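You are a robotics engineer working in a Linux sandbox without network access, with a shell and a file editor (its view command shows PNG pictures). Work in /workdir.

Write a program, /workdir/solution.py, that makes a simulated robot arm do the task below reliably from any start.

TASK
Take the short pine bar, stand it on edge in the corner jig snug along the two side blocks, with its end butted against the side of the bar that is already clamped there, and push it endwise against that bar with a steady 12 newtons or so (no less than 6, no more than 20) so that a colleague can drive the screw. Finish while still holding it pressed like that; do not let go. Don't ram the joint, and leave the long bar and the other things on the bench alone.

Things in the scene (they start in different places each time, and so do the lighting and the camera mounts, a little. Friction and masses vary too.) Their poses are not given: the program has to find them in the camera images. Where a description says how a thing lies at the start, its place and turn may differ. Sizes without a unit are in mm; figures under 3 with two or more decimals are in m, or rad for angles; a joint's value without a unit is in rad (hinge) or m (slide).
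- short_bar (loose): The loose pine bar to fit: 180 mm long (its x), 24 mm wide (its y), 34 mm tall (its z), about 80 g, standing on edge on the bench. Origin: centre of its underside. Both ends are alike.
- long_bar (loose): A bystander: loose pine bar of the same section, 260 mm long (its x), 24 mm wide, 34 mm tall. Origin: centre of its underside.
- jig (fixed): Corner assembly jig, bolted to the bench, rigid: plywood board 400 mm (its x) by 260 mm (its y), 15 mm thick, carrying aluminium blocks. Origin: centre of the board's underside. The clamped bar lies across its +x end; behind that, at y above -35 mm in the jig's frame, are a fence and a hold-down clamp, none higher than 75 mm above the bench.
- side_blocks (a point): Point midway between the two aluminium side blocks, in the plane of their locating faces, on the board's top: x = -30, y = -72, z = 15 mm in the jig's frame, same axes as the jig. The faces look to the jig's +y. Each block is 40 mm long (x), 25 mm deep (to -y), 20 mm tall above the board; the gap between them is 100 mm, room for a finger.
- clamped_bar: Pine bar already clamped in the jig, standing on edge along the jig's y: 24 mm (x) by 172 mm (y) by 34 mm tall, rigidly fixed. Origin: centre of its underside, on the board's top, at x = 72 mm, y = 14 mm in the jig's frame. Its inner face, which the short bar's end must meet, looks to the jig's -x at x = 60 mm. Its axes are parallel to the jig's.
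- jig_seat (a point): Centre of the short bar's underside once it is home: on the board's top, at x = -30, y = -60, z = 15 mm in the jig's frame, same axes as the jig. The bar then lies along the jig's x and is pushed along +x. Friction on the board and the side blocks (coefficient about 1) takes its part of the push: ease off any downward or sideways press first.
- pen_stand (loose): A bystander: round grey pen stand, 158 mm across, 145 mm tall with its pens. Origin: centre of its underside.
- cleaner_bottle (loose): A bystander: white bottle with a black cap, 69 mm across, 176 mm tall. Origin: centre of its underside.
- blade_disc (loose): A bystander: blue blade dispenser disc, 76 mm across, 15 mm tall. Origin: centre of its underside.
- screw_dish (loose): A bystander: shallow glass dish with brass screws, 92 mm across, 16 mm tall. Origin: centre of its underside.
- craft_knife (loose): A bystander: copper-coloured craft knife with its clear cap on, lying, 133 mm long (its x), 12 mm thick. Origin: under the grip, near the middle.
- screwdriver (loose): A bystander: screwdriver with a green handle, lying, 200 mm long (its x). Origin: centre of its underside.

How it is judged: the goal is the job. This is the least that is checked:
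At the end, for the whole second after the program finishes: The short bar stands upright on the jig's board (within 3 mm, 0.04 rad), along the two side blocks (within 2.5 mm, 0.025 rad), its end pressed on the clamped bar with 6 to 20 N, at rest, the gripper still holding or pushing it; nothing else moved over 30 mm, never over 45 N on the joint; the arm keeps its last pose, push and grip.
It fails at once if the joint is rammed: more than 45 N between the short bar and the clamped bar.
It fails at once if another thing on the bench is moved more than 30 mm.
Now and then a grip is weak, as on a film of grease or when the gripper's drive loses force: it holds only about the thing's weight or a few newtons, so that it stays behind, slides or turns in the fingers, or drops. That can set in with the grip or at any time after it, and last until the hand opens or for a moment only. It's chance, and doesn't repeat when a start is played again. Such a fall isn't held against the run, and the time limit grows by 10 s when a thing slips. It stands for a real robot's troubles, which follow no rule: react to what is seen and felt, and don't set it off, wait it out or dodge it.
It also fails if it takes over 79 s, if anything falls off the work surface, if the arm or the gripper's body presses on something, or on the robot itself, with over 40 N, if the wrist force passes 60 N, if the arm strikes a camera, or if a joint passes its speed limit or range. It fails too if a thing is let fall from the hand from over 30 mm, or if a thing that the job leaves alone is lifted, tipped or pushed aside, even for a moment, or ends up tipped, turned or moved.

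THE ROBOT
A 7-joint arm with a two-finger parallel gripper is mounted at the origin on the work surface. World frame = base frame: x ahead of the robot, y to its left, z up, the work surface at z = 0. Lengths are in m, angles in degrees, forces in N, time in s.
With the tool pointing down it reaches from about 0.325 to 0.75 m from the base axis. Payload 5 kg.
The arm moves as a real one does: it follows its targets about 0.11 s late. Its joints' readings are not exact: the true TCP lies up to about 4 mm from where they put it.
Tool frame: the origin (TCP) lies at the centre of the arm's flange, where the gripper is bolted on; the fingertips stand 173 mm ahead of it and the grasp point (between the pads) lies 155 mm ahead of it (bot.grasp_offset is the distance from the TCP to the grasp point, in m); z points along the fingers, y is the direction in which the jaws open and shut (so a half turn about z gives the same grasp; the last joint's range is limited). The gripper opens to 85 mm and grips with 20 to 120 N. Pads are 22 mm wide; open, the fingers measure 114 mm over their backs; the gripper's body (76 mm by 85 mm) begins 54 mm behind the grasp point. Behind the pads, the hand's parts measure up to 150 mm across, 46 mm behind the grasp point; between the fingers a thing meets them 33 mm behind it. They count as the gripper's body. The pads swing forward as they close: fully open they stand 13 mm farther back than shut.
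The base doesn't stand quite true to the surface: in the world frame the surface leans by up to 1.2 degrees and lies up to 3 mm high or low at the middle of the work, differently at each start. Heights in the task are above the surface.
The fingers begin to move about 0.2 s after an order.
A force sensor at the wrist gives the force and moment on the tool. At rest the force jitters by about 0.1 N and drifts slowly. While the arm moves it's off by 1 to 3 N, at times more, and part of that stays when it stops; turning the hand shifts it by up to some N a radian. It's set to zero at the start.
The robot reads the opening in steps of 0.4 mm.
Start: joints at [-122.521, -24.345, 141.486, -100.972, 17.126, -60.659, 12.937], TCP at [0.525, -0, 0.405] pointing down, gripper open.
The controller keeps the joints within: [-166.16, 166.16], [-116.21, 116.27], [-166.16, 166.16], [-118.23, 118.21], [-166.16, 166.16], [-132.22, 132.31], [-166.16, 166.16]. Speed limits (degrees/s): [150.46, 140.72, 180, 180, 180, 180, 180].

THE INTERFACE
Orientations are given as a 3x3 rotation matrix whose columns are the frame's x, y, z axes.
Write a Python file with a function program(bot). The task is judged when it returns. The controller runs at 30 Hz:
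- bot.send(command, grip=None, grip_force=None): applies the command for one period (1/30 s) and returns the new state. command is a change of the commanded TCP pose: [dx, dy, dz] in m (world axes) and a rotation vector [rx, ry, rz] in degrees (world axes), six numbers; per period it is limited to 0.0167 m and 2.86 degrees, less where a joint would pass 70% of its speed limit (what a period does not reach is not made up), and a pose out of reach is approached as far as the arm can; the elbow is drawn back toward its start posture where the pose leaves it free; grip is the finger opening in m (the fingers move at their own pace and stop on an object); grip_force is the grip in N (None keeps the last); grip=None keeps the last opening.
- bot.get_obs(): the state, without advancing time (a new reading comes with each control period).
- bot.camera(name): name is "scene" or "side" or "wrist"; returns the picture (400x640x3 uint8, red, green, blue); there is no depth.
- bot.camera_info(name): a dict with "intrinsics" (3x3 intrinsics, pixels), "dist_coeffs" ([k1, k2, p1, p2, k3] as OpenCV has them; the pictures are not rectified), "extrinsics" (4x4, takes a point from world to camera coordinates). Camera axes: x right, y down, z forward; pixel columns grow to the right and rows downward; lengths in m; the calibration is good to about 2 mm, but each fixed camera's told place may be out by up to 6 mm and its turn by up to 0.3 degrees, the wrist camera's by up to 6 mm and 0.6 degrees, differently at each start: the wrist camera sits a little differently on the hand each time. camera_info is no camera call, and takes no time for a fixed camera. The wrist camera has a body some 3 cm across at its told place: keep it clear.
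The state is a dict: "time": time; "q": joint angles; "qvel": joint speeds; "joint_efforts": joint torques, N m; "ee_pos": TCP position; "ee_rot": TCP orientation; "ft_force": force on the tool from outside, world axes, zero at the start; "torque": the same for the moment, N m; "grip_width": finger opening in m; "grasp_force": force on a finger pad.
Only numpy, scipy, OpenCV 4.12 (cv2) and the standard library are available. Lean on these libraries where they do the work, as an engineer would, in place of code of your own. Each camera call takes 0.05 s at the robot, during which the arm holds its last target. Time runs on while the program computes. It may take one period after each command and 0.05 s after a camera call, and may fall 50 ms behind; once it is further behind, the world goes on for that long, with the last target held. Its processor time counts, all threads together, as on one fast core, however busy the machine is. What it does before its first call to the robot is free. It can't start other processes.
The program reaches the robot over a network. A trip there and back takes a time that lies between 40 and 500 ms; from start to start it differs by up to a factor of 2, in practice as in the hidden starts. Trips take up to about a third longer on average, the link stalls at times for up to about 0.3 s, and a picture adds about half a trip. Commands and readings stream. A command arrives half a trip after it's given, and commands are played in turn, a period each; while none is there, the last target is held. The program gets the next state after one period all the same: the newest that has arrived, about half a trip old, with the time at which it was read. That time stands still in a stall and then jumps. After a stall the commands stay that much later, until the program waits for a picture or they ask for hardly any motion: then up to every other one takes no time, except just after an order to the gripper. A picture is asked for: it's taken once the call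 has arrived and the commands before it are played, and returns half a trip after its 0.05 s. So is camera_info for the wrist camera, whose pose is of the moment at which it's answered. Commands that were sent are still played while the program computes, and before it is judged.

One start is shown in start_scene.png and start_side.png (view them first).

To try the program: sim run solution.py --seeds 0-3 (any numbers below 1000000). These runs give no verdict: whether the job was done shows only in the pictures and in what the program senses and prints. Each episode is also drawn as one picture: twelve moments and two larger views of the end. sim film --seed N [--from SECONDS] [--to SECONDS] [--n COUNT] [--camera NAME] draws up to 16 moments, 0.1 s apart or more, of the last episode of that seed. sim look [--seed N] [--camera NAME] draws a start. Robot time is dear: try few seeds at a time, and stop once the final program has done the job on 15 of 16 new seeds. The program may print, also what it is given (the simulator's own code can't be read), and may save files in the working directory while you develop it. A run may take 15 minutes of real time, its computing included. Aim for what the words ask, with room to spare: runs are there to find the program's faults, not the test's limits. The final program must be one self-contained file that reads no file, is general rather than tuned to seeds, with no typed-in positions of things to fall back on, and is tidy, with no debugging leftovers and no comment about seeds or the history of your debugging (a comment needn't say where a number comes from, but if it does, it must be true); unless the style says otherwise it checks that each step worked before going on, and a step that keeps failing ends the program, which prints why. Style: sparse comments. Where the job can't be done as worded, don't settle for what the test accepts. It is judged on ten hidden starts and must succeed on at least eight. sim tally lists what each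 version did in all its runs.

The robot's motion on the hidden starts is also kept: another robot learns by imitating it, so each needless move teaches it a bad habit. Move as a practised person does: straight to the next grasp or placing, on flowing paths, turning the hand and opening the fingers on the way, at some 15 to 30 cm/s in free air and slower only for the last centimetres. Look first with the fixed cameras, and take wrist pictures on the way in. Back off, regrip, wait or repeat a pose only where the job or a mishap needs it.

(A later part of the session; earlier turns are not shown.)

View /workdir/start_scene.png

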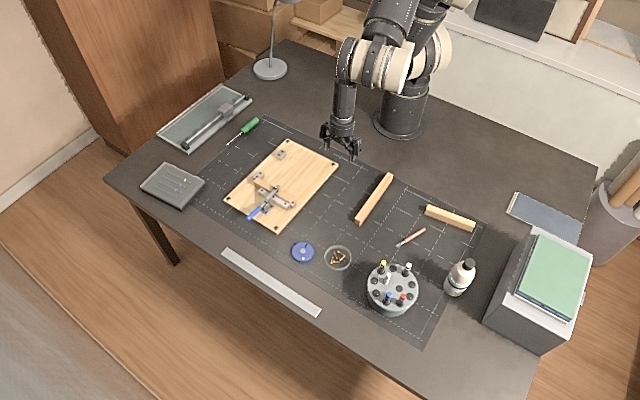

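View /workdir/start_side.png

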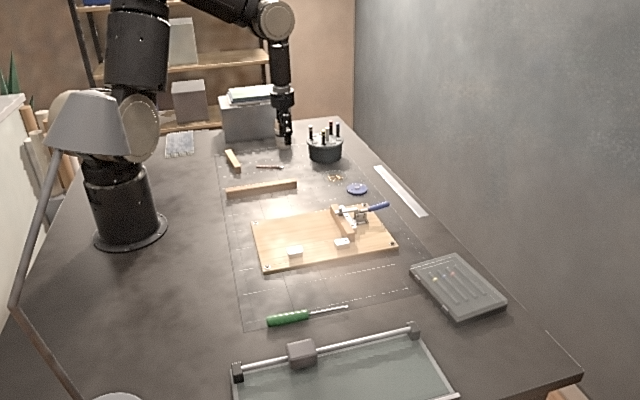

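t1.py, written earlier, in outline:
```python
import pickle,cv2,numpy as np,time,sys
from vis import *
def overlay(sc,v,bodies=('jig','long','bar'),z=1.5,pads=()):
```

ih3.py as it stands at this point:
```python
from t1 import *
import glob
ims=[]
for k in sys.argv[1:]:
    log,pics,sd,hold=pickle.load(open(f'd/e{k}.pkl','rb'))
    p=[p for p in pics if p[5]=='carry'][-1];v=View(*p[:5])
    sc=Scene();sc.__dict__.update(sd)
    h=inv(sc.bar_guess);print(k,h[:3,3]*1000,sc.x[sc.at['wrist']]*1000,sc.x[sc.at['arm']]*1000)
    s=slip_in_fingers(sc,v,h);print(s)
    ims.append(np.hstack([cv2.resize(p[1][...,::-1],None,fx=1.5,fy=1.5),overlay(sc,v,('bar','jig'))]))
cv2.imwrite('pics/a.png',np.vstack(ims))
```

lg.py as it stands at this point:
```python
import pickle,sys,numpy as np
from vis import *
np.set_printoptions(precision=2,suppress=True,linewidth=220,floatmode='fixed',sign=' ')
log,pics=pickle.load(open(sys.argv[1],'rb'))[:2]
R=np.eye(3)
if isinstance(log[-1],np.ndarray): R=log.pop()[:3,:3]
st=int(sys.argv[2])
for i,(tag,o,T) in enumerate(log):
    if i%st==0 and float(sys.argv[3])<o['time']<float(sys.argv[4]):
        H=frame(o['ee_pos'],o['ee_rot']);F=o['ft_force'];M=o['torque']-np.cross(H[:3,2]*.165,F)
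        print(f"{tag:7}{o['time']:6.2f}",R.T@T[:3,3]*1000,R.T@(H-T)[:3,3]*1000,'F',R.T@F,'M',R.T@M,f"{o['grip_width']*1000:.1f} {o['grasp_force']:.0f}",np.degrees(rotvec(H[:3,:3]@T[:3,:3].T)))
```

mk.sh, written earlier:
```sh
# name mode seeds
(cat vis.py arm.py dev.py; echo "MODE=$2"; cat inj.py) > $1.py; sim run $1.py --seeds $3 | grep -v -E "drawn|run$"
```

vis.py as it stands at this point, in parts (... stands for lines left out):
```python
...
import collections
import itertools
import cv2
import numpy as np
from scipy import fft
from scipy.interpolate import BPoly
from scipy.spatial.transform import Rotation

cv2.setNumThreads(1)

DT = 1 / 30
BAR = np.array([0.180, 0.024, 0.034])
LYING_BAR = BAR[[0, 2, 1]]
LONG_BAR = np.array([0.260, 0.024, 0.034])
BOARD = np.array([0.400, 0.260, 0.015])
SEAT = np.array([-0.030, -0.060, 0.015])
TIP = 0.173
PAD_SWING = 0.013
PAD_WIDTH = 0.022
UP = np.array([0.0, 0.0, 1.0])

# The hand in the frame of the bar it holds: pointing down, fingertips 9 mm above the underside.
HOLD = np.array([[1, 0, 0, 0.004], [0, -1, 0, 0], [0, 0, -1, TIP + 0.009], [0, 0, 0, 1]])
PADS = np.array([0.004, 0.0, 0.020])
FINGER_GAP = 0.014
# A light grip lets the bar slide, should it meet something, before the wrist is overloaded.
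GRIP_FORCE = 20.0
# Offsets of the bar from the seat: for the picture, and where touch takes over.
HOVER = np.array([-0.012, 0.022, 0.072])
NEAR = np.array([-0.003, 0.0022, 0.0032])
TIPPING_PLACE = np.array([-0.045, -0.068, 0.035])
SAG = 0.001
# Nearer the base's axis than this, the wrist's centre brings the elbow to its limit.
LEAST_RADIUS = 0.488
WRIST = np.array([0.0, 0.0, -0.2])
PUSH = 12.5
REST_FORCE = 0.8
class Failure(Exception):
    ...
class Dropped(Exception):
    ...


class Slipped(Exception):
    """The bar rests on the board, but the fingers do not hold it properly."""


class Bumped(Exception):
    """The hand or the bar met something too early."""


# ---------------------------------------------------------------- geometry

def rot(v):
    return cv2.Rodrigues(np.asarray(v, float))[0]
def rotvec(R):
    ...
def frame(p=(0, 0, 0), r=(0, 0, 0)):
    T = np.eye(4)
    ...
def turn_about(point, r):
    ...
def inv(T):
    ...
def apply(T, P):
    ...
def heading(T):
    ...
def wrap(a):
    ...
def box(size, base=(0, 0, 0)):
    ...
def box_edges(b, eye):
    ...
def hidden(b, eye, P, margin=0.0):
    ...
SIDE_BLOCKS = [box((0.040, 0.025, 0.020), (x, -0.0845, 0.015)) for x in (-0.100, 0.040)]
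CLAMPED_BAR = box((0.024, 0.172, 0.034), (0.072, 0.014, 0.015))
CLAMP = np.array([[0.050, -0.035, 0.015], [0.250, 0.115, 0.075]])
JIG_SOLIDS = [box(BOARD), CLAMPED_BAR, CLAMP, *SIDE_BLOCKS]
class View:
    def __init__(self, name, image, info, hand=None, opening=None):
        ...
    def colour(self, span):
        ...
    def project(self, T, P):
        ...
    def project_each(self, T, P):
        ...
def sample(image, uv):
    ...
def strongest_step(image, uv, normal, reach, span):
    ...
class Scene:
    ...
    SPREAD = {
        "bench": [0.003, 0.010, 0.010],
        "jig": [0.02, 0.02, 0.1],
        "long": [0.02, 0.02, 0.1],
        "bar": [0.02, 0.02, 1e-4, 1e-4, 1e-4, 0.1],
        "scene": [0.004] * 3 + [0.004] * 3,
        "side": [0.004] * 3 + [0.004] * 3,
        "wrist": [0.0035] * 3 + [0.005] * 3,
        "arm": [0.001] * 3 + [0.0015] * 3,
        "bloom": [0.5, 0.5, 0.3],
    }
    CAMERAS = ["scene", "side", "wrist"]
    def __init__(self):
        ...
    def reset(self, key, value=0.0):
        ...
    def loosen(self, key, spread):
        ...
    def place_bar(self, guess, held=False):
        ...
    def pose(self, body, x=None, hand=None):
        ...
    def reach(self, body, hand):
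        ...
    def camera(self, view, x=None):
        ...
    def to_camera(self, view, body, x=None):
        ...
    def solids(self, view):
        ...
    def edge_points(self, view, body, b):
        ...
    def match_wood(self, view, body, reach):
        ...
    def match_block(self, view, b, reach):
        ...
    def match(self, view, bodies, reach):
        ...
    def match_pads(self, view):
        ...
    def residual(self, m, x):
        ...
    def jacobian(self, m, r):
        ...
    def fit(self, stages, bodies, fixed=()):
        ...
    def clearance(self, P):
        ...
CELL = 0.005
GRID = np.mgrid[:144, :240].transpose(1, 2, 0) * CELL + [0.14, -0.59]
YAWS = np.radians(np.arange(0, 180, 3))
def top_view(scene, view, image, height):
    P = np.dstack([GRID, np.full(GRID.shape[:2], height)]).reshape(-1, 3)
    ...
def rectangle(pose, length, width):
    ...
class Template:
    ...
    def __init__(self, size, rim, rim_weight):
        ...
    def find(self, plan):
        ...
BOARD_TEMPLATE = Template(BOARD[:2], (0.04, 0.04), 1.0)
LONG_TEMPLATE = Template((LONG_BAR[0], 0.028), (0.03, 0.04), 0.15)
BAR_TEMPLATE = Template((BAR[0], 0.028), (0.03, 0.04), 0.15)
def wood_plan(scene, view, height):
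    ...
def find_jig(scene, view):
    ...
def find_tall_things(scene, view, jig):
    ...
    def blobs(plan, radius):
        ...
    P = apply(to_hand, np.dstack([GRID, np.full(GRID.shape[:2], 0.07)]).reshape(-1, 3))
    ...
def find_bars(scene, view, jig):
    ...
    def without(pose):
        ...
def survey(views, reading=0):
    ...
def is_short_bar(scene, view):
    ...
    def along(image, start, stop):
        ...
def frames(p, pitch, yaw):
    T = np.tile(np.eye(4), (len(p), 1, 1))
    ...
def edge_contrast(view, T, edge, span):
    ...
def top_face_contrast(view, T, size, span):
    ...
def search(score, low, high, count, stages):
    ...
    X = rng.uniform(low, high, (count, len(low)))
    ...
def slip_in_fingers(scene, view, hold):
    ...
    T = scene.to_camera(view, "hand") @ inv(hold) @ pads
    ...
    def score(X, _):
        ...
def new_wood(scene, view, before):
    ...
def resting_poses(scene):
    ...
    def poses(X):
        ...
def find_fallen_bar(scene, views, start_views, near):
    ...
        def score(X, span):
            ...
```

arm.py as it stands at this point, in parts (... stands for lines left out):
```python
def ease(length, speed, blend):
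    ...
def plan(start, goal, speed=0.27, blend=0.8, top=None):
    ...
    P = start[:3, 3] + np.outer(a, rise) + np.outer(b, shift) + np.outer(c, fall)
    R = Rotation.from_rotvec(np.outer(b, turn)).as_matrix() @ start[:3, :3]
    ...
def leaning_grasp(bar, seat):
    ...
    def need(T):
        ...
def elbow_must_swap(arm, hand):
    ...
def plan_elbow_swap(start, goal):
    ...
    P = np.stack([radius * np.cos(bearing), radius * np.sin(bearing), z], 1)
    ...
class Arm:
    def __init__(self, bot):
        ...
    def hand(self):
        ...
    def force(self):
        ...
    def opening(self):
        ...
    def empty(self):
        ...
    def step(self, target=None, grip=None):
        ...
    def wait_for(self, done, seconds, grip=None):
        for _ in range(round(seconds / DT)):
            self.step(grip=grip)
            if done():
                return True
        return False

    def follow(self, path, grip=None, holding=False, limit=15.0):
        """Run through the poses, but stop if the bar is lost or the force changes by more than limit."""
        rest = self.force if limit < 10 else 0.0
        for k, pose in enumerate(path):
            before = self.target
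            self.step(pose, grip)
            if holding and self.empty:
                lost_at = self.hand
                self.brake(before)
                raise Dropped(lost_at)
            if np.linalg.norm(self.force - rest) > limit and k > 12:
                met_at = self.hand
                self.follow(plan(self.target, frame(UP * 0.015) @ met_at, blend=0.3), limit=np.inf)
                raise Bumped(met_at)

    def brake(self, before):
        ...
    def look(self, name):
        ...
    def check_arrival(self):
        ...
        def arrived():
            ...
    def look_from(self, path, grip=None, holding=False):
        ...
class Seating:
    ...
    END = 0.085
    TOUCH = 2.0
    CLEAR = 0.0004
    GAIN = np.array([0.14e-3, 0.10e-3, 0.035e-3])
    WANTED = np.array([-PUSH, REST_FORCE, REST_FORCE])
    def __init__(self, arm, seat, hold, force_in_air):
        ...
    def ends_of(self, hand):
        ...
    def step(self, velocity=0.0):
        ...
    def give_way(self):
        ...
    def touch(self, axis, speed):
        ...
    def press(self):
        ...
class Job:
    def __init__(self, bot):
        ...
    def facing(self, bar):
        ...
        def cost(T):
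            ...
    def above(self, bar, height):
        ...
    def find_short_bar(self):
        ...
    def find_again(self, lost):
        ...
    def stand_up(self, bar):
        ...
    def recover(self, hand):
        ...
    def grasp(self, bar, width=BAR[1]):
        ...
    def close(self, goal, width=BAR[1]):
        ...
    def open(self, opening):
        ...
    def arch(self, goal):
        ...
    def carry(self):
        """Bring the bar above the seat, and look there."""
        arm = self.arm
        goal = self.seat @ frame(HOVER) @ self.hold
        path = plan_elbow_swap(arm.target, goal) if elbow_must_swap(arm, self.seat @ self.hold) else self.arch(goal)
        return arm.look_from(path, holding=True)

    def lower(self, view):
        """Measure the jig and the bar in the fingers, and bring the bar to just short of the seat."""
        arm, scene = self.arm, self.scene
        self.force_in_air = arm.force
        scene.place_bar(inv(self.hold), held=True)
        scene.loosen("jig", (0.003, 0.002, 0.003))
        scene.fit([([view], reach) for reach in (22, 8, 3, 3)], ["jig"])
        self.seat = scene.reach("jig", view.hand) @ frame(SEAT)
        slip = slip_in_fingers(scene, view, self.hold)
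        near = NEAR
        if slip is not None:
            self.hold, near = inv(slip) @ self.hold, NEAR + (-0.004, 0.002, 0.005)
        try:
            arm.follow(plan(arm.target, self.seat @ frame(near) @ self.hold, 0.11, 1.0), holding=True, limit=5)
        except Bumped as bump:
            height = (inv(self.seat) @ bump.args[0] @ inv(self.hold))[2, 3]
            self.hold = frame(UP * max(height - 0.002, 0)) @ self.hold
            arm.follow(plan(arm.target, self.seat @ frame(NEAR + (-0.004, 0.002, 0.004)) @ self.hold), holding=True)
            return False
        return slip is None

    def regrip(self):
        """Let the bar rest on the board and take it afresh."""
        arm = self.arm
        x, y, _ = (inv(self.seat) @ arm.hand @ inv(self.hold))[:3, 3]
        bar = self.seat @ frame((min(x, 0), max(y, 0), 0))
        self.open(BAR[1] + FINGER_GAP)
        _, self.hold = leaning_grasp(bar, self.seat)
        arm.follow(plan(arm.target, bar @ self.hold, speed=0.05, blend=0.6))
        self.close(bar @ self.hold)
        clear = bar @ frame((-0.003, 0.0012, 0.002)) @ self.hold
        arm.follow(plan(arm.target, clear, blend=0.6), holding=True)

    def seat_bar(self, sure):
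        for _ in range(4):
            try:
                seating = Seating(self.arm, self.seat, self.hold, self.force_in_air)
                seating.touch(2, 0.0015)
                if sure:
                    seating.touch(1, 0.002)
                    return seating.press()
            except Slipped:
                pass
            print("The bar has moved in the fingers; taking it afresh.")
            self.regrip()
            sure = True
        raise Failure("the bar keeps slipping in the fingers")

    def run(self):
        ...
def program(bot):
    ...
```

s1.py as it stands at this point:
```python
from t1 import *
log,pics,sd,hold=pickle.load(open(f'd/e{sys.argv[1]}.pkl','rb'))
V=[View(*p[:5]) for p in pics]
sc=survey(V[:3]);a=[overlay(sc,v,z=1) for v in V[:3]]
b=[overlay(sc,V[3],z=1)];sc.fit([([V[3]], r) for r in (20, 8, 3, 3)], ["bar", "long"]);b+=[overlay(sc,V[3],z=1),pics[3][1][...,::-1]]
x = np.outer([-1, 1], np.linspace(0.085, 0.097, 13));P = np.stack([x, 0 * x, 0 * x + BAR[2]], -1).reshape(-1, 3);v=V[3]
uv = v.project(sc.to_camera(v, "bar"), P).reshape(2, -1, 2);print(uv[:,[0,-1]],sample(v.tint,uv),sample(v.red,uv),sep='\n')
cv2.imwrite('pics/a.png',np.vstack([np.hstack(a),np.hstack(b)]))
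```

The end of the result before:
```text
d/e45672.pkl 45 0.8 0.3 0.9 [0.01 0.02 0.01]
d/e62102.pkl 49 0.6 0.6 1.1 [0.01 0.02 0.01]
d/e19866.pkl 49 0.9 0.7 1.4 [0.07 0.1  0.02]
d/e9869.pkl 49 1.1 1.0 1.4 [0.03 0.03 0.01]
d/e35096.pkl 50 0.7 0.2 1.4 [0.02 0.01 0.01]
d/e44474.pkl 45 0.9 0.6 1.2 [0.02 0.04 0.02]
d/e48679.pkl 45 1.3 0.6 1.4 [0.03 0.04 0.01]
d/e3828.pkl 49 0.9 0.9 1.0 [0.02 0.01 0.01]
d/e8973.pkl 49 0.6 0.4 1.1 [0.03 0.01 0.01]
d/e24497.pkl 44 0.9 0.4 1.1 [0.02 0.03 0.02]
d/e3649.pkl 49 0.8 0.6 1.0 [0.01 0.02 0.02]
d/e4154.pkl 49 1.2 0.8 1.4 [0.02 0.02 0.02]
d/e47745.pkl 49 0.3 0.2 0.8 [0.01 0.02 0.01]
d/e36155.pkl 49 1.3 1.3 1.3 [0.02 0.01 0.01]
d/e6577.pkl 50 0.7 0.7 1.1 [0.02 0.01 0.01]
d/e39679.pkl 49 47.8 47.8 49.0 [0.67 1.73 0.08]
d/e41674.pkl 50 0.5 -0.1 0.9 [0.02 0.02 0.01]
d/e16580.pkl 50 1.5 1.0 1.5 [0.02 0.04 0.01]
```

```bash
cd /workdir; python - <<'E'
s=open('vis.py').read()
s=s.replace("[[1, 0, 0, 0.004], [0, -1","[[1, 0, 0, -0.002], [0, -1").replace("PADS = np.array([0.004,","PADS = np.array([-0.002,")
s=s.replace("HOVER = np.array([-0.012,","HOVER = np.array([-0.006,").replace("0.0022, 0.0032])","0.0022, 0.0036])\nNOSE_DOWN = 0.14")
s=s.replace("# A light grip lets the bar slide, should it meet something, before the wrist is overloaded.\n","# A light grip lets the bar give way in the fingers, should it meet something.\n")
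s=s.replace('''"""The hand or the bar met something too early."""''','''"""The hand or the bar met something too early, at the given hand pose and change of wrist torque."""''')
open('vis.py','w').write(s)
s=open('arm.py').read()
a=s.index("    def follow");b=s.index("    def brake")
s=s[:a]+'''    def follow(self, path, grip=None, holding=False, most_torque=np.inf):
        """Run through the poses, but stop if the bar is lost, and back off if something is met."""
        rest = np.asarray(self.obs["torque"])
        for k, pose in enumerate(path):
            before = self.target
            self.step(pose, grip)
            hand, torque = self.hand, self.obs["torque"] - rest
            if holding and self.empty:
                self.brake(before)
                raise Dropped(hand)
            if k > 12 and (np.linalg.norm(self.force) > 15 or np.linalg.norm(torque) > most_torque):
                for back in plan(self.target, frame(UP * 0.005) @ hand, blend=0.4):
                    self.step(back)
                raise Bumped(hand, torque)

'''+s[b:]
a=s.index("    def lower");b=s.index("    def regrip")
s=s[:a]+'''    def lower(self, view):
        """Measure the jig, bring the bar to just short of the seat, and tell whether it is still held as it was taken."""
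        arm, scene = self.arm, self.scene
        self.force_in_air = arm.force
        scene.place_bar(inv(self.hold), held=True)
        scene.loosen("jig", (0.003, 0.002, 0.003))
        scene.fit([([view], reach) for reach in (22, 8, 3, 3)], ["jig"])
        self.seat = scene.reach("jig", view.hand) @ frame(SEAT)
        slip = slip_in_fingers(scene, view, self.hold)
        wary = self.seat @ frame(NEAR + (-0.004, 0.001, 0.003))
        if slip is not None:
            self.hold = inv(slip) @ self.hold
        near = self.seat @ frame(NEAR) if slip is None else wary
        # Nose first: a bar that has sunk in the fingers then meets the board with its end, and pivots softly.
        nose = BAR * (0.5, 0, 0)
        tilted = near @ frame((-0.005, 0, -0.001)) @ turn_about(nose, (0, NOSE_DOWN, 0)) @ self.hold
        path = plan(arm.target, tilted, 0.12, 0.9) + plan(tilted, near @ self.hold, blend=0.9)
        try:
            arm.follow(path, holding=True, most_torque=0.16)
        except Bumped as bump:
            hand, torque = bump.args
            end = nose * -np.sign(torque @ self.seat[:3, 1])
            self.hold = frame(UP * apply(inv(self.seat) @ hand @ inv(self.hold), end)[2]) @ self.hold
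            arm.follow(plan(arm.target, wary @ self.hold), holding=True)
            return False
        return slip is None

'''+s[b:]
a=s.index("    def seat_bar");b=s.index("    def run")
s=s[:a]+'''    def seat_bar(self, well_held):
        for _ in range(4):
            if not well_held:
                print("The bar has moved in the fingers; taking it afresh.")
                self.regrip()
            try:
                seating = Seating(self.arm, self.seat, self.hold, self.force_in_air)
                seating.touch(2, 0.0015)
                seating.touch(1, 0.002)
                return seating.press()
            except Slipped:
                well_held = False
        raise Failure("the bar keeps slipping in the fingers")

'''+s[b:]
s=s.replace('''"""Let the bar rest on the board and take it afresh."""''','''"""Leave the bar on the board and take it afresh."""''')
s=s.replace('''and tell whether it is still held as it was taken."""''','''and tell whether it is still well held."""''')
open('arm.py','w').write(s)
s=open('inj.py').read()
s+='''
if MODE[0]=='slip' and len(MODE)>4:
    slip_in_fingers=lambda *a: None
'''
open('inj.py','w').write(s)
E
grep -n "limit=" arm.py; cat vis.py arm.py dev.py > e1.py
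(sh mk.sh i1 "('slip',0,-0.004,0,1)" 1000 > o1.txt & sh mk.sh i2 "('slip',0,-0.007,0,1)" 1003 > o2.txt & sim run e1.py --seeds 1000 > o3.txt; wait); cat o1.txt o2.txt o3.txt
```

```text
seed 1000: ran (25.03 s, 0.61 s of it while the program computed)
  peaks (forces smoothed over 0.04 s; joint_speed as a share of its limit): {'wrist_N': 12.78, 'joint_speed': 0.35}
  printed:
    log 48976
    touch 18.0 [-3.    2.2  -2.57 -3.    2.2  -1.18] [-0.85  0.62  3.56] [-0.02 -0.12  0.02]
    touch 20.1 [-3.    0.2  -2.55 -3.    0.18 -1.16] [-1.14  7.21  0.84] [-0.03 -0.06  0.03]
    press 22.2 [ 0.62 -0.09 -2.54  0.62 -0.12 -1.15] [-12.49   2.27   2.04] [-0.01 -0.21  0.13]
    The bar is seated and held against the clamped bar with 12.5 N.
    after [-12.44   1.95   1.4 ] [-12.57   1.82   1.34] [-12.12   2.18   1.77]
    qmax [160.  63. 163. 109.  41.  61. 121.] {'find_short_bar': 4, 'grasp': 4, 'close': 4, 'carry': 4, 'lower': 2, 'seat_bar': 1, 'touch': 12, 'press': 13, 'after': 13}
seed 1003: ran (47.66 s, 0.64 s of it while the program computed)
  peaks (forces smoothed over 0.04 s; joint_speed as a share of its limit): {'wrist_N': 16.59, 'joint_speed': 0.19}
  printed:
    log 15397
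    EXC Slipped touch 18.825
    touch 18.8 [-3.   2.2 -6.  -3.   2.2 -6. ] [-0.01  0.27  0.59] [-0.05 -0.01  0.01]
    The bar has moved in the fingers; taking it afresh.
    EXC Slipped touch 26.6833
    touch 26.7 [-5.76  3.43 -1.81 -5.76  3.43 -6.01] [ 0.1  -0.53  3.07] [-0.12  0.01  0.01]
    The bar has moved in the fingers; taking it afresh.
    touch 31.9 [-8.49  4.78 -0.56 -8.49  4.78 -0.6 ] [-0.96  0.22  3.77] [-0.08  0.03 -0.01]
    touch 36.1 [-8.49 -0.21 -0.56 -8.49 -0.77 -0.59] [-0.5   5.62 -0.87] [ 0.02  0.01 -0.26]
    press 45.0 [ 3.5   0.94 -0.37  3.5   0.37 -0.41] [-13.87   2.26   1.01] [-0.   -0.19  0.21]
    The bar is seated and held against the clamped bar with 13.9 N.
    after [-13.84   2.25   0.27] [-14.28   1.71   0.04] [-13.39   2.25   0.61]
    qmax [158.  62. 160. 101.  27.  73.  19.] {'find_short_bar': 2, 'grasp': 1, 'close': 18, 'carry': 19, 'lower': 2, 'seat_bar': 1, 'touch': 12, 'open': 11, 'regrip': 8, 'press': 14, 'after': 14}
seed 1000: ran (32.27 s, 0.62 s of it while the program computed)
  peaks (forces smoothed over 0.04 s; joint_speed as a share of its limit): {'wrist_N': 21.14, 'joint_speed': 0.35}
  printed:
    log 49014
    The bar has moved in the fingers; taking it afresh.
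    touch 18.8 [-8.95  5.07 -0.6  -8.95  5.07 -0.62] [ 0.12 -0.41  0.31] [0.08 0.02 0.  ]
    touch 22.1 [-8.95  0.2  -0.6  -8.95  0.23 -0.62] [-1.42  8.95  0.11] [-0.03  0.02 -0.04]
    press 29.6 [ 1.82  1.06 -0.25  1.82  1.09 -0.26] [-12.24   2.25   1.95] [ 0.05 -0.29  0.13]
    The bar is seated and held against the clamped bar with 12.2 N.
    after [-12.31   1.99   1.21] [-13.01   1.63   0.89] [-12.31   2.02   1.32]
    qmax [160.  62. 163. 109.  41.  61. 121.] {'find_short_bar': 4, 'grasp': 4, 'close': 9, 'carry': 4, 'lower': 3, 'open': 1, 'regrip': 1, 'seat_bar': 1, 'touch': 22, 'press': 16, 'after': 13}
seed 1000 drawn, picture: /workdir/pics/film_67_1000.png
1 run
```

```bash
cd /workdir; python - <<'E'
from t1 import *
np.set_printoptions(precision=2,floatmode='fixed')
D=pickle.load(open('d/e49014.pkl','rb'));L=D[0][:-1];R=D[0][-1][:3,:3]
i=[k for k,l in enumerate(L) if l[0]=='lower'];M0=L[i[0]][1]['torque']
print(np.unique(np.round([l[1]['grasp_force'] for l in L if l[0]=='carry'])))
for k in i[::3]:
    o=L[k][1];H=frame(o['ee_pos'],o['ee_rot']);print(round(o['time'],2),apply(inv(D[0][-1])@H@inv(HOLD),(0.09,0,0))*1000-(60,-60,15),(o['torque']-M0)@R,o['ft_force']@R,round(o['grasp_force']))
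E
python ih3.py 49014; python lg.py d/e49014.pkl 6 22 30 | cut -c1-125
```

```text
[20.00]
9.98 [-4.79 22.62 73.94] [0.00 0.00 0.00] [-0.00 -0.68 -0.69] 20
10.07 [-4.76 22.62 73.93] [-0.00 -0.01 -0.00] [-0.00 -0.57 -0.85] 20
10.18 [-4.79 22.63 73.91] [-0.00 -0.01 -0.00] [ 0.02 -0.47 -0.84] 20
10.25 [-4.77 22.39 73.79] [ 0.01 -0.00 -0.00] [-0.00 -0.41 -0.73] 20
10.29 [-4.63 21.93 73.58] [-0.01  0.00 -0.00] [ 0.08 -0.69 -0.33] 20
10.48 [-4.28 20.97 67.83] [ 0.03 -0.03 -0.00] [ 0.46 -0.01 -0.43] 20
10.58 [-6.12 17.73 62.57] [-0.04 -0.01 -0.00] [ 0.03 -1.19 -1.54] 20
10.66 [-6.68 17.69 61.00] [-0.01  0.03 -0.01] [-0.69 -0.50 -0.78] 20
10.78 [-3.20 17.83 56.72] [ 0.02 -0.06 -0.02] [-0.37  0.19  0.62] 20
10.88 [-3.92 14.42 46.32] [ 0.00 -0.04 -0.01] [ 0.47 -0.52  0.74] 20
10.97 [-6.27  9.50 32.11] [-0.01 -0.07 -0.01] [ 0.22  0.20 -0.64] 20
11.07 [-8.09  5.57 20.43] [-0.01 -0.09 -0.00] [ 0.42 -0.97 -1.40] 20
11.18 [-9.26  2.63 10.34] [-0.02 -0.10  0.00] [ 0.76 -0.95 -1.39] 20
11.26 [-9.06  2.43  7.03] [-0.01 -0.11 -0.01] [ 0.58 -0.44 -1.62] 20
11.38 [-7.99  3.51  5.18] [ 0.01 -0.13 -0.00] [ 0.49 -0.26 -1.46] 20
11.48 [-7.11  3.60  5.08] [ 0.01 -0.13 -0.00] [ 0.21 -0.38 -1.12] 20
11.58 [-6.97  3.12  4.87] [ 0.00 -0.12  0.00] [ 0.13 -0.47 -1.01] 20
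11.67 [-7.23  2.54  4.45] [ 0.00 -0.12 -0.01] [ 0.03 -0.55 -0.97] 20
11.78 [-7.56  2.03  3.87] [ 0.00 -0.12 -0.01] [ 0.05 -0.46 -0.91] 20
11.88 [-7.02  1.68  2.88] [ 0.00 -0.14 -0.01] [ 0.93 -0.47 -0.43] 20
11.98 [-7.49  0.98  1.18] [ 0.11 -0.13  0.05] [-0.57  0.12  2.34] 21
12.08 [-6.50  1.51  1.78] [-0.01 -0.07 -0.01] [ 0.16 -0.52 -1.23] 20
12.14 [-5.53  2.09  2.68] [-0.00 -0.06  0.01] [-0.15 -0.91 -0.60] 20
12.26 [-3.95  3.09  4.31] [ 0.00 -0.03 -0.01] [ 0.01 -0.83 -0.57] 20
12.38 [-3.74  3.79  5.23] [-0.00  0.01 -0.01] [-0.75 -0.46 -0.76] 20
12.48 [-4.48  5.68  6.75] [ 0.03 -0.01 -0.00] [ 0.38 -0.35 -0.99] 20
12.58 [-4.20  4.86  7.56] [ 0.02 -0.10 -0.01] [ 0.82 -0.24 -0.17] 20
12.67 [-5.86  2.14  5.83] [-0.01 -0.10 -0.00] [ 0.74 -0.22 -0.52] 20
12.78 [-8.40 -0.15  3.58] [ 0.13 -0.12  0.05] [ 0.59  0.20 -1.27] 20
12.86 [-8.50 -0.07  4.18] [ 0.01 -0.10  0.00] [ 0.38 -0.60 -0.71] 20
12.97 [-6.97  0.09  5.92] [ 0.00 -0.11 -0.00] [ 0.70 -0.59 -0.95] 20
13.08 [-7.03  0.77  6.77] [-0.01 -0.07 -0.01] [ 0.35  0.14 -1.03] 20
13.17 [-6.71  2.07  7.82] [ 0.01 -0.05 -0.01] [-0.35 -0.38 -0.89] 20
13.27 [-6.22  3.45  9.17] [ 0.00 -0.02  0.00] [ 0.19 -0.69 -0.64] 20
49014 [ -2.    0.  183.3] [-1.8  1.1 -1.5  2.5  3.5 -4.4] [ 0.1  0.1 -0.8 -0.3 -0.1  0.4]
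None
touch   22.14 [556.95 -90.51 186.82] [ 0.07 -0.52  0.04] F [-1.50  8.80 -0.84] M [ 0.19  0.05 -0.00] 23.8 20 [ 0.04 -0.00  0.
press   22.35 [557.55 -90.39 186.82] [-0.53 -0.63  0.04] F [-1.02  3.75 -0.65] M [ 0.14 -0.01  0.02] 23.8 20 [ 0.04 -0.01 -0.
press   22.51 [558.15 -90.30 186.82] [-0.98 -0.67 -0.01] F [-0.92  3.91 -0.71] M [ 0.13  0.02  0.05] 23.8 20 [ 0.03 -0.00 -0.
press   22.73 [558.75 -90.26 186.82] [-0.84 -0.61 -0.02] F [ 0.03  0.66 -0.58] M [ 0.03  0.04  0.06] 23.8 20 [ 0.00 -0.01 -0.
press   22.93 [559.35 -90.28 186.82] [-0.79 -0.22 -0.01] F [-0.20 -0.23 -0.53] M [ 0.05 -0.02  0.01] 23.8 20 [ 0.01 -0.01 -0.
press   23.14 [559.95 -90.39 186.82] [-0.70  0.22  0.03] F [ 0.27 -0.42 -0.49] M [ 0.08  0.06  0.02] 23.8 20 [ 0.00 -0.01 -0.
press   23.32 [560.55 -90.57 186.82] [-0.68  0.69  0.02] F [-0.18 -0.47 -0.41] M [ 0.09 -0.02  0.02] 23.8 20 [-0.00 -0.00  0.
press   23.54 [561.15 -90.78 186.82] [-0.64  0.72  0.02] F [-0.20 -0.52 -0.90] M [ 0.10 -0.03  0.01] 23.8 20 [-0.01 -0.00  0.
press   23.72 [561.75 -90.89 186.82] [-0.78  0.22  0.04] F [-0.16 -0.72 -1.09] M [ 0.13 -0.03  0.01] 23.8 20 [-0.01 -0.01 -0.
press   23.95 [562.35 -90.92 186.82] [-0.71  0.02  0.02] F [-0.06  0.02 -0.77] M [ 0.09  0.01 -0.01] 23.8 20 [-0.00 -0.00 -0.
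press   24.14 [562.95 -90.93 186.82] [-0.73  0.03  0.01] F [-0.33  0.63 -0.72] M [ 0.07 -0.02 -0.02] 23.8 20 [-0.00 -0.00 -0.
press   24.34 [563.55 -90.93 186.82] [-0.74  0.03  0.01] F [-0.48  0.81 -1.03] M [ 0.09 -0.03 -0.01] 23.8 20 [-0.00 -0.00 -0.
press   24.53 [564.15 -90.92 186.82] [-0.75  0.00  0.02] F [-0.46  1.03 -0.93] M [ 0.13 -0.01 -0.01] 23.8 20 [ 0.00 -0.00 -0.
press   24.75 [564.75 -90.91 186.82] [-0.69 -0.02  0.02] F [-0.04  1.27 -1.20] M [ 0.15  0.07 -0.00] 23.8 20 [-0.00 -0.01 -0.
press   24.93 [565.35 -90.89 186.82] [-0.79 -0.05  0.02] F [-0.51  1.60 -1.17] M [ 0.13 -0.00 -0.01] 23.8 20 [-0.00 -0.00 -0.
press   25.13 [565.95 -90.87 186.82] [-0.75 -0.05  0.02] F [-0.52  1.59 -0.80] M [ 0.15  0.01  0.00] 23.8 20 [-0.00 -0.00 -0.
press   25.35 [566.55 -90.85 186.82] [-0.71 -0.08  0.03] F [-0.64  1.50 -0.57] M [ 0.15 -0.01  0.00] 23.8 20 [-0.01 -0.00 -0.
press   25.55 [567.15 -90.83 186.82] [-0.86 -0.10 -0.00] F [-3.10  1.73  0.52] M [ 0.16 -0.00  0.01] 23.8 20 [ 0.00  0.03 -0.
press   25.68 [567.75 -90.79 186.83] [-1.33 -0.12 -0.10] F [-6.35  2.52  1.65] M [ 0.11  0.00  0.02] 23.8 20 [ 0.01  0.07 -0.
press   25.95 [567.96 -90.77 186.84] [-1.31 -0.17 -0.29] F [-9.98  3.90  2.69] M [ 0.16 -0.05  0.04] 23.8 20 [ 0.02  0.15 -0.
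press   26.15 [568.03 -90.72 186.85] [-1.26 -0.20 -0.30] F [-12.19   2.82   2.99] M [ 0.14 -0.05  0.04] 23.8 20 [ 0.03  0.19 
press   26.32 [568.02 -90.67 186.88] [-1.15 -0.26 -0.39] F [-13.75   3.24   5.87] M [ 0.16 -0.09  0.06] 23.8 21 [ 0.03  0.22 
press   26.52 [568.00 -90.62 186.91] [-1.11 -0.30 -0.41] F [-13.62   3.37   3.57] M [ 0.16 -0.08  0.07] 23.8 21 [ 0.03  0.22 
press   26.75 [567.97 -90.56 186.94] [-1.10 -0.37 -0.44] F [-13.58   3.34   3.51] M [ 0.17 -0.08  0.08] 23.8 21 [ 0.03  0.22 
press   26.93 [567.94 -90.50 186.96] [-1.06 -0.42 -0.46] F [-13.46   3.31   3.57] M [ 0.17 -0.06  0.09] 23.8 21 [ 0.03  0.22 
press   27.13 [567.91 -90.44 186.99] [-1.04 -0.49 -0.49] F [-13.52   3.32   3.50] M [ 0.17 -0.07  0.09] 23.8 21 [ 0.03  0.22 
press   27.34 [567.89 -90.37 187.01] [-1.01 -0.56 -0.52] F [-13.73   4.32   2.89] M [ 0.21 -0.06  0.10] 23.8 21 [ 0.03  0.22 
press   27.54 [567.85 -90.30 187.03] [-0.98 -0.63 -0.54] F [-13.75   4.48   2.72] M [ 0.17 -0.07  0.10] 23.8 21 [ 0.03  0.22 
press   27.74 [567.82 -90.22 187.05] [-0.95 -0.72 -0.56] F [-13.85   4.45   2.88] M [ 0.18 -0.08  0.11] 23.8 21 [ 0.03  0.22 
press   27.94 [567.78 -90.14 187.07] [-0.92 -0.79 -0.59] F [-14.01   4.41   2.73] M [ 0.18 -0.11  0.12] 23.8 21 [ 0.03  0.22 
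press   28.13 [567.75 -90.06 187.09] [-0.87 -0.86 -0.60] F [-14.03   4.50   2.70] M [ 0.18 -0.11  0.13] 23.8 21 [ 0.03  0.22 
press   28.34 [567.71 -89.97 187.11] [-0.84 -0.96 -0.62] F [-14.06   5.49   2.15] M [ 0.21 -0.07  0.14] 23.8 20 [ 0.03  0.22 
press   28.54 [567.66 -89.88 187.13] [-0.79 -1.03 -0.62] F [-14.15   4.57   1.93] M [ 0.18 -0.07  0.13] 23.8 20 [ 0.03  0.22 
press   28.73 [567.63 -89.81 187.14] [-0.77 -1.08 -0.61] F [-12.59   3.06   1.24] M [ 0.21 -0.08  0.13] 23.8 20 [ 0.02  0.22 
press   28.95 [567.64 -89.76 187.15] [-0.78 -1.10 -0.59] F [-11.57   2.50   1.23] M [ 0.17 -0.10  0.13] 23.8 20 [ 0.02  0.22 
press   29.14 [567.68 -89.72 187.16] [-0.82 -1.15 -0.61] F [-11.32   2.20   0.96] M [ 0.16 -0.05  0.13] 23.8 20 [ 0.01  0.22 
press   29.34 [567.70 -89.68 187.17] [-0.84 -1.18 -0.61] F [-11.77   2.00   0.91] M [ 0.17 -0.04  0.14] 23.8 20 [ 0.01  0.22 
press   29.55 [567.72 -89.65 187.18] [-0.86 -1.19 -0.61] F [-12.33   1.91   0.92] M [ 0.15 -0.06  0.14] 23.8 20 [ 0.01  0.22 
after   29.59 [567.72 -89.65 187.18] [-0.86 -1.20 -0.61] F [-12.59   2.02   1.05] M [ 0.13 -0.09  0.15] 23.8 20 [ 0.01  0.22 
after   29.95 [567.72 -89.65 187.18] [-0.84 -1.18 -0.60] F [-12.76   1.71   1.08] M [ 0.14 -0.02  0.14] 23.8 20 [ 0.01  0.22
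```

```bash
cd /workdir; python - <<'E'
s=open('vis.py').read()
s=s.replace("NOSE_DOWN = 0.14","NOSE_DOWN = 0.12").replace("too early, at the given hand pose and change of wrist torque.","too early.")
open('vis.py','w').write(s)
s=open('arm.py').read()
a=s.index("    def follow");b=s.index("    def brake")
s=s[:a]+'''    def follow(self, path, grip=None, holding=False, most_jolt=np.inf):
        """Run through the poses, but stop if the bar is lost, and back off on a force or a jolt in the wrist torque."""
        torques = collections.deque(maxlen=6)
        for k, pose in enumerate(path):
            before = self.target
            self.step(pose, grip)
            hand = self.hand
            torques.append(np.asarray(self.obs["torque"]))
            if holding and self.empty:
                self.brake(before)
                raise Dropped(hand)
            if (k > 12 and np.linalg.norm(self.force) > 15) or np.linalg.norm(torques[-1] - torques[0]) > most_jolt:
                for back in plan(self.target, frame(UP * 0.003) @ hand, blend=0.5):
                    self.step(back)
                raise Bumped(hand)

'''+s[b:]
a=s.index("    def lower");b=s.index("    def regrip")
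s=s[:a]+'''    def lower(self, view):
        """Measure the jig, bring the bar to just short of the seat, and tell whether it is still well held."""
        arm, scene = self.arm, self.scene
        self.force_in_air = arm.force
        scene.place_bar(inv(self.hold), held=True)
        scene.loosen("jig", (0.003, 0.002, 0.003))
        scene.fit([([view], reach) for reach in (22, 8, 3, 3)], ["jig"])
        self.seat = scene.reach("jig", view.hand) @ frame(SEAT)
        slip = slip_in_fingers(scene, view, self.hold)
        wary = self.seat @ frame(NEAR + (-0.003, 0.002, 0.003))
        if slip is not None:
            self.hold = inv(slip) @ self.hold
        try:
            self.descend(self.seat @ frame(NEAR) if slip is None else wary)
        except Bumped as bump:
            sunk = apply(inv(self.seat) @ bump.args[0] @ inv(self.hold), NOSE)[2]
            self.hold = frame(UP * sunk) @ self.hold
            arm.follow(plan(arm.target, wary @ self.hold, blend=1.0), holding=True)
            return False
        return slip is None

    def descend(self, bar):
        """Come down nose first: a bar that has sunk in the fingers then meets the board with its end, and gives way."""
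        arm, hold = self.arm, self.hold
        low = bar @ frame((-0.004, 0.003, -0.001)) @ hold
        level = plan(arm.target, low, 0.12, 0.9) + [low] * 7
        tilts = np.pad(ease(0, 1, 1.0), (0, len(level)), "edge") * NOSE_DOWN
        path = [T @ inv(hold) @ turn_about(NOSE, (0, tilt, 0)) @ hold for T, tilt in zip(level, tilts)]
        arm.follow(path[:-26], holding=True)
        arm.follow(path[-26:], holding=True, most_jolt=0.15)
        arm.follow(plan(arm.target, bar @ hold, blend=1.0), holding=True)

'''+s[b:]
s=s.replace('''        clear = bar @ frame((-0.003, 0.0012, 0.002)) @ self.hold
''','''        clear = self.seat @ frame((-0.004, NEAR[1], 0.002)) @ self.hold
''')
open('arm.py','w').write(s)
s=open('vis.py').read().replace("LYING_BAR = BAR[[0, 2, 1]]\n","LYING_BAR = BAR[[0, 2, 1]]\nNOSE = BAR * [0.5, 0, 0]\n");open('vis.py','w').write(s)
E
cat > ds.py <<'E'
from t1 import *
np.set_printoptions(precision=2,floatmode='fixed',sign=' ')
D=pickle.load(open(f'd/e{sys.argv[1]}.pkl','rb'));L=D[0][:-1];R=D[0][-1][:3,:3];h=inv(D[2]['bar_guess'])
i=[k for k,l in enumerate(L) if l[0] in('lower','descend')]
for k in i[18::3]:
    o=L[k][1];H=frame(o['ee_pos'],o['ee_rot']);print(k-i[0],round(o['time'],2),(apply(inv(D[0][-1])@H@inv(h),[NOSE,-NOSE])*1000-[(60,-60,15),(-120,-60,15)]).ravel(),(o['torque']-L[k-5][1]['torque'])@R,o['ft_force']@R,round(o['grasp_force']))
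E
cat vis.py arm.py dev.py > e1.py
(sh mk.sh i1 "('slip',0,0.004,0,1)" 1000 > o1.txt & sh mk.sh i2 "('slip',0,0.008,0,1)" 1003 > o2.txt & sim run e1.py --seeds 1001 > o3.txt; wait); cat o1.txt o2.txt o3.txt; for k in $(grep -h "log " o1.txt o2.txt o3.txt | awk '{print $2}'); do python ds.py $k; echo; done
```

```text
seed 1000: ran (26.71 s, 0.72 s of it while the program computed)
  peaks (forces smoothed over 0.04 s; joint_speed as a share of its limit): {'wrist_N': 14.47, 'joint_speed': 0.35}
  printed:
    log 1883
    EXC Bumped descend 12.1417
    The bar has moved in the fingers; taking it afresh.
    touch 18.7 [-4.    2.2  -0.58 -4.    2.2  -0.59] [0.08 0.41 2.19] [0.02 0.04 0.01]
    touch 20.8 [-4.    0.15 -0.57 -4.    0.13 -0.59] [-0.81  8.59  1.01] [ 0.01 -0.04  0.09]
    press 24.0 [ 0.8  -0.1  -0.53  0.8  -0.12 -0.54] [-12.02   1.18   2.5 ] [-0.01 -0.25  0.1 ]
    The bar is seated and held against the clamped bar with 12.0 N.
    after [-12.03   0.83   1.5 ] [-12.27   0.47   1.35] [-11.85   0.93   1.66]
    qmax [159.  62. 163. 109.  41.  61. 121.] {'find_short_bar': 4, 'grasp': 4, 'close': 8, 'carry': 4, 'descend': 4, 'lower': 2, 'open': 1, 'regrip': 1, 'seat_bar': 1, 'touch': 15, 'press': 12, 'after': 12}
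seed 1003: ran (16.51 s, 0.6 s of it while the program computed)
  peaks (forces smoothed over 0.04 s; joint_speed as a share of its limit): {'wrist_N': 35.04, 'joint_speed': 0.19}
  printed:
    log 11186
    EXC Bumped descend 12.3667
    EXC Bumped lower 13.8417
    Stopped: the hand met an obstacle.
    after [-0.07  0.3  -0.68] [-0.42 -0.05 -1.3 ] [ 0.03  0.37 -0.68]
    qmax [158.  60. 159. 101.  26.  73.  18.] {'find_short_bar': 2, 'grasp': 1, 'close': 19, 'carry': 20, 'descend': 52, 'lower': 32, 'after': 1}
seed 1001: ran (41.41 s, 1.08 s of it while the program computed)
  peaks (forces smoothed over 0.04 s; joint_speed as a share of its limit): {'wrist_N': 14.53, 'joint_speed': 0.24}
  printed:
    log 8771
    EXC Slipped touch 19.5917
    touch 19.6 [-3.   2.2 -6.  -3.   2.2 -6. ] [-0.16  0.87  3.01] [ 0.08 -0.05 -0.  ]
    The bar has moved in the fingers; taking it afresh.
    EXC Slipped touch 27.4
    touch 27.4 [-4.    2.2  -1.52 -4.    2.2  -6.02] [0.32 0.77 2.91] [0.06 0.01 0.  ]
    The bar has moved in the fingers; taking it afresh.
    touch 33.2 [-4.    2.2  -0.6  -4.    2.2  -0.63] [-3.38  0.92 10.9 ] [ 0.04 -0.08 -0.02]
    touch 35.4 [-4.    0.   -0.48 -4.   -0.04 -0.51] [ 0.9   5.08 -0.18] [ 0.01 -0.05  0.04]
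    press 38.8 [ 2.8  -0.4  -0.42  2.8  -0.45 -0.45] [-11.51   0.39   2.41] [-0.03 -0.23  0.07]
    The bar is seated and held against the clamped bar with 11.5 N.
    after [-11.66   0.44   1.51] [-11.9    0.3    1.38] [-11.57   0.7    1.77]
    qmax [165.  58. 162. 115.  40.  61.  47.] {'find_short_bar': 4, 'grasp': 3, 'close': 20, 'carry': 6, 'descend': 2, 'seat_bar': 1, 'touch': 15, 'open': 3, 'regrip': 1, 'press': 12, 'after': 12}
seed 1001 drawn, picture: /workdir/pics/film_69_1001.png
1 run
18 10.66 [-6.98 19.39 66.06 -6.82 19.50 73.50] [-0.05  0.12  0.00] [-0.99 -0.77 -1.20] 20
21 10.78 [-3.30 21.47 64.73 -3.00 21.11 75.00] [ 0.08 -0.10 -0.01] [-0.12  0.19  0.38] 20
24 10.88 [-3.38 18.66 57.46 -2.87 18.57 71.02] [-0.01 -0.06 -0.01] [ 0.59 -0.45  0.71] 20
27 10.97 [-5.30 14.12 45.64 -4.47 14.45 62.94] [-0.04  0.01  0.00] [ 0.33  0.06 -0.48] 20
30 11.07 [-6.91 11.32 34.19 -5.81 11.69 54.07] [-0.01 -0.03  0.00] [ 0.72 -0.90 -1.19] 20
33 11.18 [-8.41  8.99 21.77 -7.08  9.22 43.61] [ 0.01 -0.01  0.01] [ 0.79 -0.86 -1.24] 20
36 11.26 [-8.09  7.85 15.90 -6.74  8.02 37.91] [-0.01  0.01 -0.00] [ 0.64 -0.39 -1.66] 20
39 11.38 [-7.52  6.79  9.55 -6.19  6.84 31.38] [-0.00 -0.00  0.01] [ 0.45 -0.39 -1.29] 20
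42 11.48 [-7.08  6.70  5.92 -5.79  6.57 27.48] [ 0.00 -0.00  0.00] [ 0.13 -0.35 -0.86] 20
45 11.58 [-6.94  6.90  3.87 -5.66  6.63 25.33] [ 0.03  0.00  0.01] [-0.43 -0.17  0.95] 20
48 11.67 [-6.77  6.37  3.10 -5.49  6.14 24.48] [ 0.16 -0.06  0.04] [-0.85  0.23  2.90] 20
51 11.78 [-6.61  5.34  2.69 -5.35  5.34 23.97] [ 0.18 -0.18  0.06] [-0.18  0.72  2.62] 20
54 11.88 [-6.65  4.93  2.53 -5.39  5.02 23.81] [ 0.05 -0.12  0.02] [ 0.20  0.61  2.71] 20
57 11.98 [-6.71  4.98  2.36 -5.44  5.07 23.67] [-0.19  0.11 -0.06] [-0.67 -0.21  2.62] 20
60 12.08 [-6.65  5.11  2.28 -5.38  5.16 23.59] [-0.37  0.20 -0.11] [-1.20 -0.96  3.17] 20
63 12.14 [-6.60  5.15  2.49 -5.34  5.17 23.79] [-0.09 -0.17 -0.03] [ 0.66 -1.09  1.52] 20
66 12.26 [-7.14  5.58  3.46 -5.84  5.47 25.03] [ 0.11  0.02  0.03] [ 0.26 -0.67 -0.98] 20
69 12.38 [-6.72  6.21  5.38 -5.45  6.00 26.76] [ 0.01  0.03 -0.00] [ 0.09 -0.41 -0.63] 20
72 12.48 [-6.34  6.48  6.40 -5.09  6.23 27.61] [ 0.01 -0.02 -0.00] [ 0.56 -0.47 -1.04] 20
75 12.58 [-6.21  6.55  6.69 -4.97  6.30 27.81] [ 0.01 -0.00  0.00] [ 0.39 -0.53 -1.02] 20
78 12.67 [-6.08  6.20  6.21 -4.91  6.00 26.67] [ 0.01 -0.00  0.00] [ 0.76 -0.14 -0.51] 20
81 12.78 [-7.09  4.90  4.99 -6.18  4.88 23.11] [-0.02  0.02  0.00] [ 0.47 -0.39 -1.09] 20
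84 12.86 [-7.28  4.81  5.51 -6.63  4.77 20.71] [-0.00  0.05  0.01] [ 0.11 -0.82 -0.66] 20
87 12.97 [-6.39  5.40  7.55 -6.10  5.24 17.90] [ 0.01  0.03 -0.01] [ 0.23 -0.55 -0.82] 20
90 13.08 [-5.88  5.68  9.15 -5.76  5.47 15.46] [ 0.00  0.03 -0.01] [ 0.26  0.11 -0.77] 20
93 13.17 [-5.76  5.65  9.83 -5.72  5.43 13.74] [ 0.01  0.01 -0.01] [-0.35 -0.33 -0.85] 20
96 13.27 [-5.76  5.35 10.07 -5.75  5.16 11.95] [-0.00  0.02  0.01] [ 0.14 -0.52 -0.60] 20

18 10.28 [-5.52 18.48 55.85 -4.98 17.85 69.68] [ 0.00 -0.03  0.01] [ 0.87 -0.51 -0.17] 20
21 10.38 [-6.28 16.01 46.05 -5.45 15.52 63.24] [ 0.00 -0.03  0.01] [ 0.87 -0.29 -0.31] 20
24 10.47 [-6.90 13.04 35.74 -5.83 12.75 55.32] [ 0.00 -0.04  0.01] [ 0.05 -0.10 -0.64] 20
27 10.57 [-7.93 10.85 26.38 -6.68 10.66 47.59] [ 0.01  0.01  0.01] [-0.26 -0.31 -1.60] 20
30 10.65 [-8.01  9.09 18.80 -6.69  9.03 40.58] [ 0.01  0.01 -0.01] [ 0.46  0.43 -1.34] 20
33 10.77 [-7.89  7.30 10.90 -6.55  7.31 32.85] [-0.01  0.00 -0.02] [ 0.39 -0.07 -1.36] 20
36 10.87 [-7.47  6.49  6.97 -6.15  6.49 28.71] [ 0.05  0.05  0.01] [-0.88  0.16  2.77] 20
39 10.97 [-6.80  6.09  5.04 -5.52  6.08 26.46] [ 0.02  0.01  0.02] [-0.85  0.27  2.93] 20
42 11.06 [-6.41  6.03  4.11 -5.15  5.97 25.36] [-0.04 -0.02 -0.01] [-1.14  0.10  3.18] 20
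45 11.18 [-6.32  5.98  3.43 -5.06  5.90 24.65] [ 0.01 -0.03  0.01] [-0.59  0.64  2.90] 20
48 11.28 [-6.44  5.93  3.04 -5.17  5.85 24.32] [ 0.04 -0.02  0.02] [-0.56  0.80  2.45] 20
51 11.37 [-6.52  5.88  2.81 -5.25  5.81 24.14] [ 0.08 -0.07  0.02] [-0.22  0.96  2.55] 20
54 11.47 [-6.61  5.83  2.62 -5.34  5.76 23.99] [ 0.07 -0.13  0.01] [ 0.04  1.03  2.53] 20
57 11.57 [-6.46  5.76  2.55 -5.19  5.68 23.84] [-0.08  0.16 -0.02] [-1.12  0.52  3.26] 20
60 11.66 [-5.86  5.41  2.09 -4.68  5.29 22.66] [ 0.01  0.16  0.00] [-0.38  1.34  3.58] 20
63 11.77 [-6.56  4.19  0.64 -5.62  4.31 19.00] [ 0.14 -0.32  0.05] [ 1.08  0.83  2.51] 20
66 11.87 [-6.31  3.91  1.60 -5.68  4.13 16.64] [ 1.12  1.85 -0.11] [-5.20  7.64 26.63] 23
69 11.97 [-5.09  3.42  3.33 -4.78  3.70 13.97] [ 0.28  2.41  0.06] [-7.61  9.23 38.97] 25
72 12.07 [-4.32  3.41  4.88 -4.13  3.81 13.02] [-0.64 -0.83  0.01] [-0.57 -0.44  1.73] 21
75 12.14 [-3.80  4.39  5.66 -3.60  4.75 14.13] [-1.45 -2.10 -0.02] [ 0.41  0.22 -0.93] 20
78 12.27 [-4.39  4.61  4.91 -3.98  4.81 17.00] [ 0.07 -0.19 -0.01] [ 0.43 -0.06 -0.79] 20
81 12.37 [-6.36  3.61  2.36 -5.73  3.85 17.43] [ 0.04 -0.45  0.05] [ 1.46  0.70  2.12] 21
84 12.47 [-7.52  3.40  1.16 -6.76  3.67 17.70] [-0.03 -0.41 -0.00] [ 1.15 -0.16  1.56] 21
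87 12.56 [-7.51  3.65  1.94 -6.74  3.93 18.59] [-0.08  0.45 -0.04] [-0.30  0.13 -0.93] 20
90 12.67 [-6.46  3.51  3.83 -5.77  3.79 19.56] [ 0.09  0.33  0.02] [ 0.12  0.18 -0.48] 20
93 12.77 [-6.23  2.48  4.68 -5.71  2.84 18.29] [-0.02  0.00  0.01] [ 0.18 -0.56 -0.51] 20
96 12.88 [-6.38  3.26  5.37 -6.06  3.57 16.01] [-0.02  0.04 -0.01] [ 0.44 -0.36 -0.53] 20
99 12.97 [-5.88  4.17  6.51 -5.71  4.27 14.27] [-0.17  0.34  0.08] [ 0.07 -0.60  2.23] 21
102 13.07 [-5.36  4.52  7.83 -5.30  4.55 12.48] [-0.22  0.24  0.09] [ 1.02 -1.12  2.72] 21
105 13.18 [-5.15  4.64  8.32 -5.13  4.69 10.77] [ 0.15 -0.26 -0.07] [ 1.36 -0.09  3.23] 21
108 13.26 [-5.40  4.74  8.16 -5.39  4.77  9.48] [ 0.16 -0.06 -0.05] [ 1.19  0.25  3.05] 21
111 13.36 [-5.50  4.74  8.08 -5.50  4.74  8.56] [ 0.90  0.50  0.00] [-1.90  5.48 31.74] 24
114 13.47 [-5.43  4.73  8.33 -5.43  4.73  8.28] [ 1.10  0.49  0.02] [-1.18  5.64 24.04] 23
117 13.56 [-5.40  4.74  8.37 -5.40  4.74  8.22] [-0.39 -0.10 -0.02] [-0.46  3.29 19.00] 23
120 13.67 [-5.54  4.94  8.38 -5.54  4.91  8.33] [-0.92 -0.69  0.03] [ 1.51 -0.79  4.25] 21
123 13.77 [-6.40  5.54  8.58 -6.39  5.62  9.17] [-0.25 -0.44  0.02] [ 0.07  0.19 -1.44] 20

18 10.67 [-6.31 16.54 54.52 -5.66 15.61 69.79] [ 0.01 -0.04  0.01] [-0.18  0.26 -0.86] 20
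21 10.77 [-7.60 13.59 44.57 -6.63 12.84 63.13] [-0.03 -0.00 -0.00] [-0.64  0.23 -1.12] 20
24 10.87 [-7.96 11.63 34.21 -6.79 11.31 54.73] [-0.02 -0.04 -0.00] [-0.47  0.05 -1.27] 20
27 10.95 [-8.53 10.41 25.81 -7.23 10.24 47.46] [ 0.01 -0.01  0.00] [ 0.26 -0.25 -0.95] 20
30 11.06 [-8.40  8.36 16.38 -7.04  8.37 38.47] [-0.02 -0.01 -0.00] [-0.65 -0.01 -0.52] 20
33 11.17 [-8.28  7.06  9.52 -6.91  7.14 31.66] [-0.01  0.00  0.00] [-0.38 -0.04 -1.31] 20
36 11.26 [-7.77  6.51  6.08 -6.44  6.57 27.99] [-0.00  0.00 -0.00] [-0.15 -0.12 -1.10] 20
39 11.35 [-7.13  6.21  4.35 -5.83  6.24 25.98] [-0.00  0.00  0.00] [-0.27 -0.17 -1.03] 20
42 11.46 [-6.59  6.09  3.52 -5.31  6.08 24.90] [-0.01  0.00 -0.00] [-0.41 -0.05 -0.65] 20
45 11.55 [-6.40  6.04  3.24 -5.13  6.01 24.54] [ 0.01  0.01 -0.00] [-0.26 -0.16 -0.41] 20
48 11.66 [-6.44  6.02  2.99 -5.18  5.99 24.31] [-0.00  0.01 -0.00] [-0.08 -0.12 -0.48] 20
51 11.77 [-6.64  5.96  2.69 -5.37  5.94 24.11] [ 0.00 -0.00  0.00] [-0.31 -0.39 -0.51] 20
54 11.87 [-6.84  5.89  2.44 -5.56  5.89 23.93] [ 0.00  0.00  0.00] [-0.22 -0.10 -0.37] 20
57 11.97 [-6.81  5.84  2.30 -5.53  5.82 23.77] [-0.00  0.01 -0.01] [-0.54 -0.38 -0.60] 20
60 12.06 [-5.91  5.71  1.95 -4.72  5.49 22.64] [-0.00 -0.02  0.00] [ 0.20 -0.25 -0.51] 20
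63 12.17 [-6.24  5.59  0.79 -5.29  5.36 19.26] [ 0.01  0.02  0.01] [-0.22 -0.03 -1.03] 20
66 12.27 [-5.94  5.12  1.14 -5.32  5.03 15.98] [ 0.01  0.05  0.00] [-0.41 -0.21 -0.71] 20
69 12.34 [-4.98  4.53  2.33 -4.60  4.56 13.90] [ 0.00  0.03 -0.00] [-0.32  0.09 -0.52] 20
72 12.45 [-3.69  3.71  3.84 -3.54  3.85 11.01] [ 0.00  0.02 -0.00] [-0.12  0.13 -0.33] 20
75 12.56 [-3.18  3.32  3.99 -3.14  3.47  7.94] [-0.01  0.03 -0.00] [-0.27 -0.08 -0.98] 20
78 12.66 [-3.21  3.39  3.21 -3.20  3.45  5.33] [-0.00  0.01  0.00] [-0.46 -0.20 -0.84] 20
81 12.76 [-3.30  3.55  2.47 -3.29  3.52  3.54] [ 0.02  0.01  0.00] [-0.68 -0.09 -0.31] 20
84 12.87 [-3.28  3.30  2.41 -3.28  3.25  2.88] [ 0.01  0.00 -0.00] [-0.56  0.31 -0.66] 20
```

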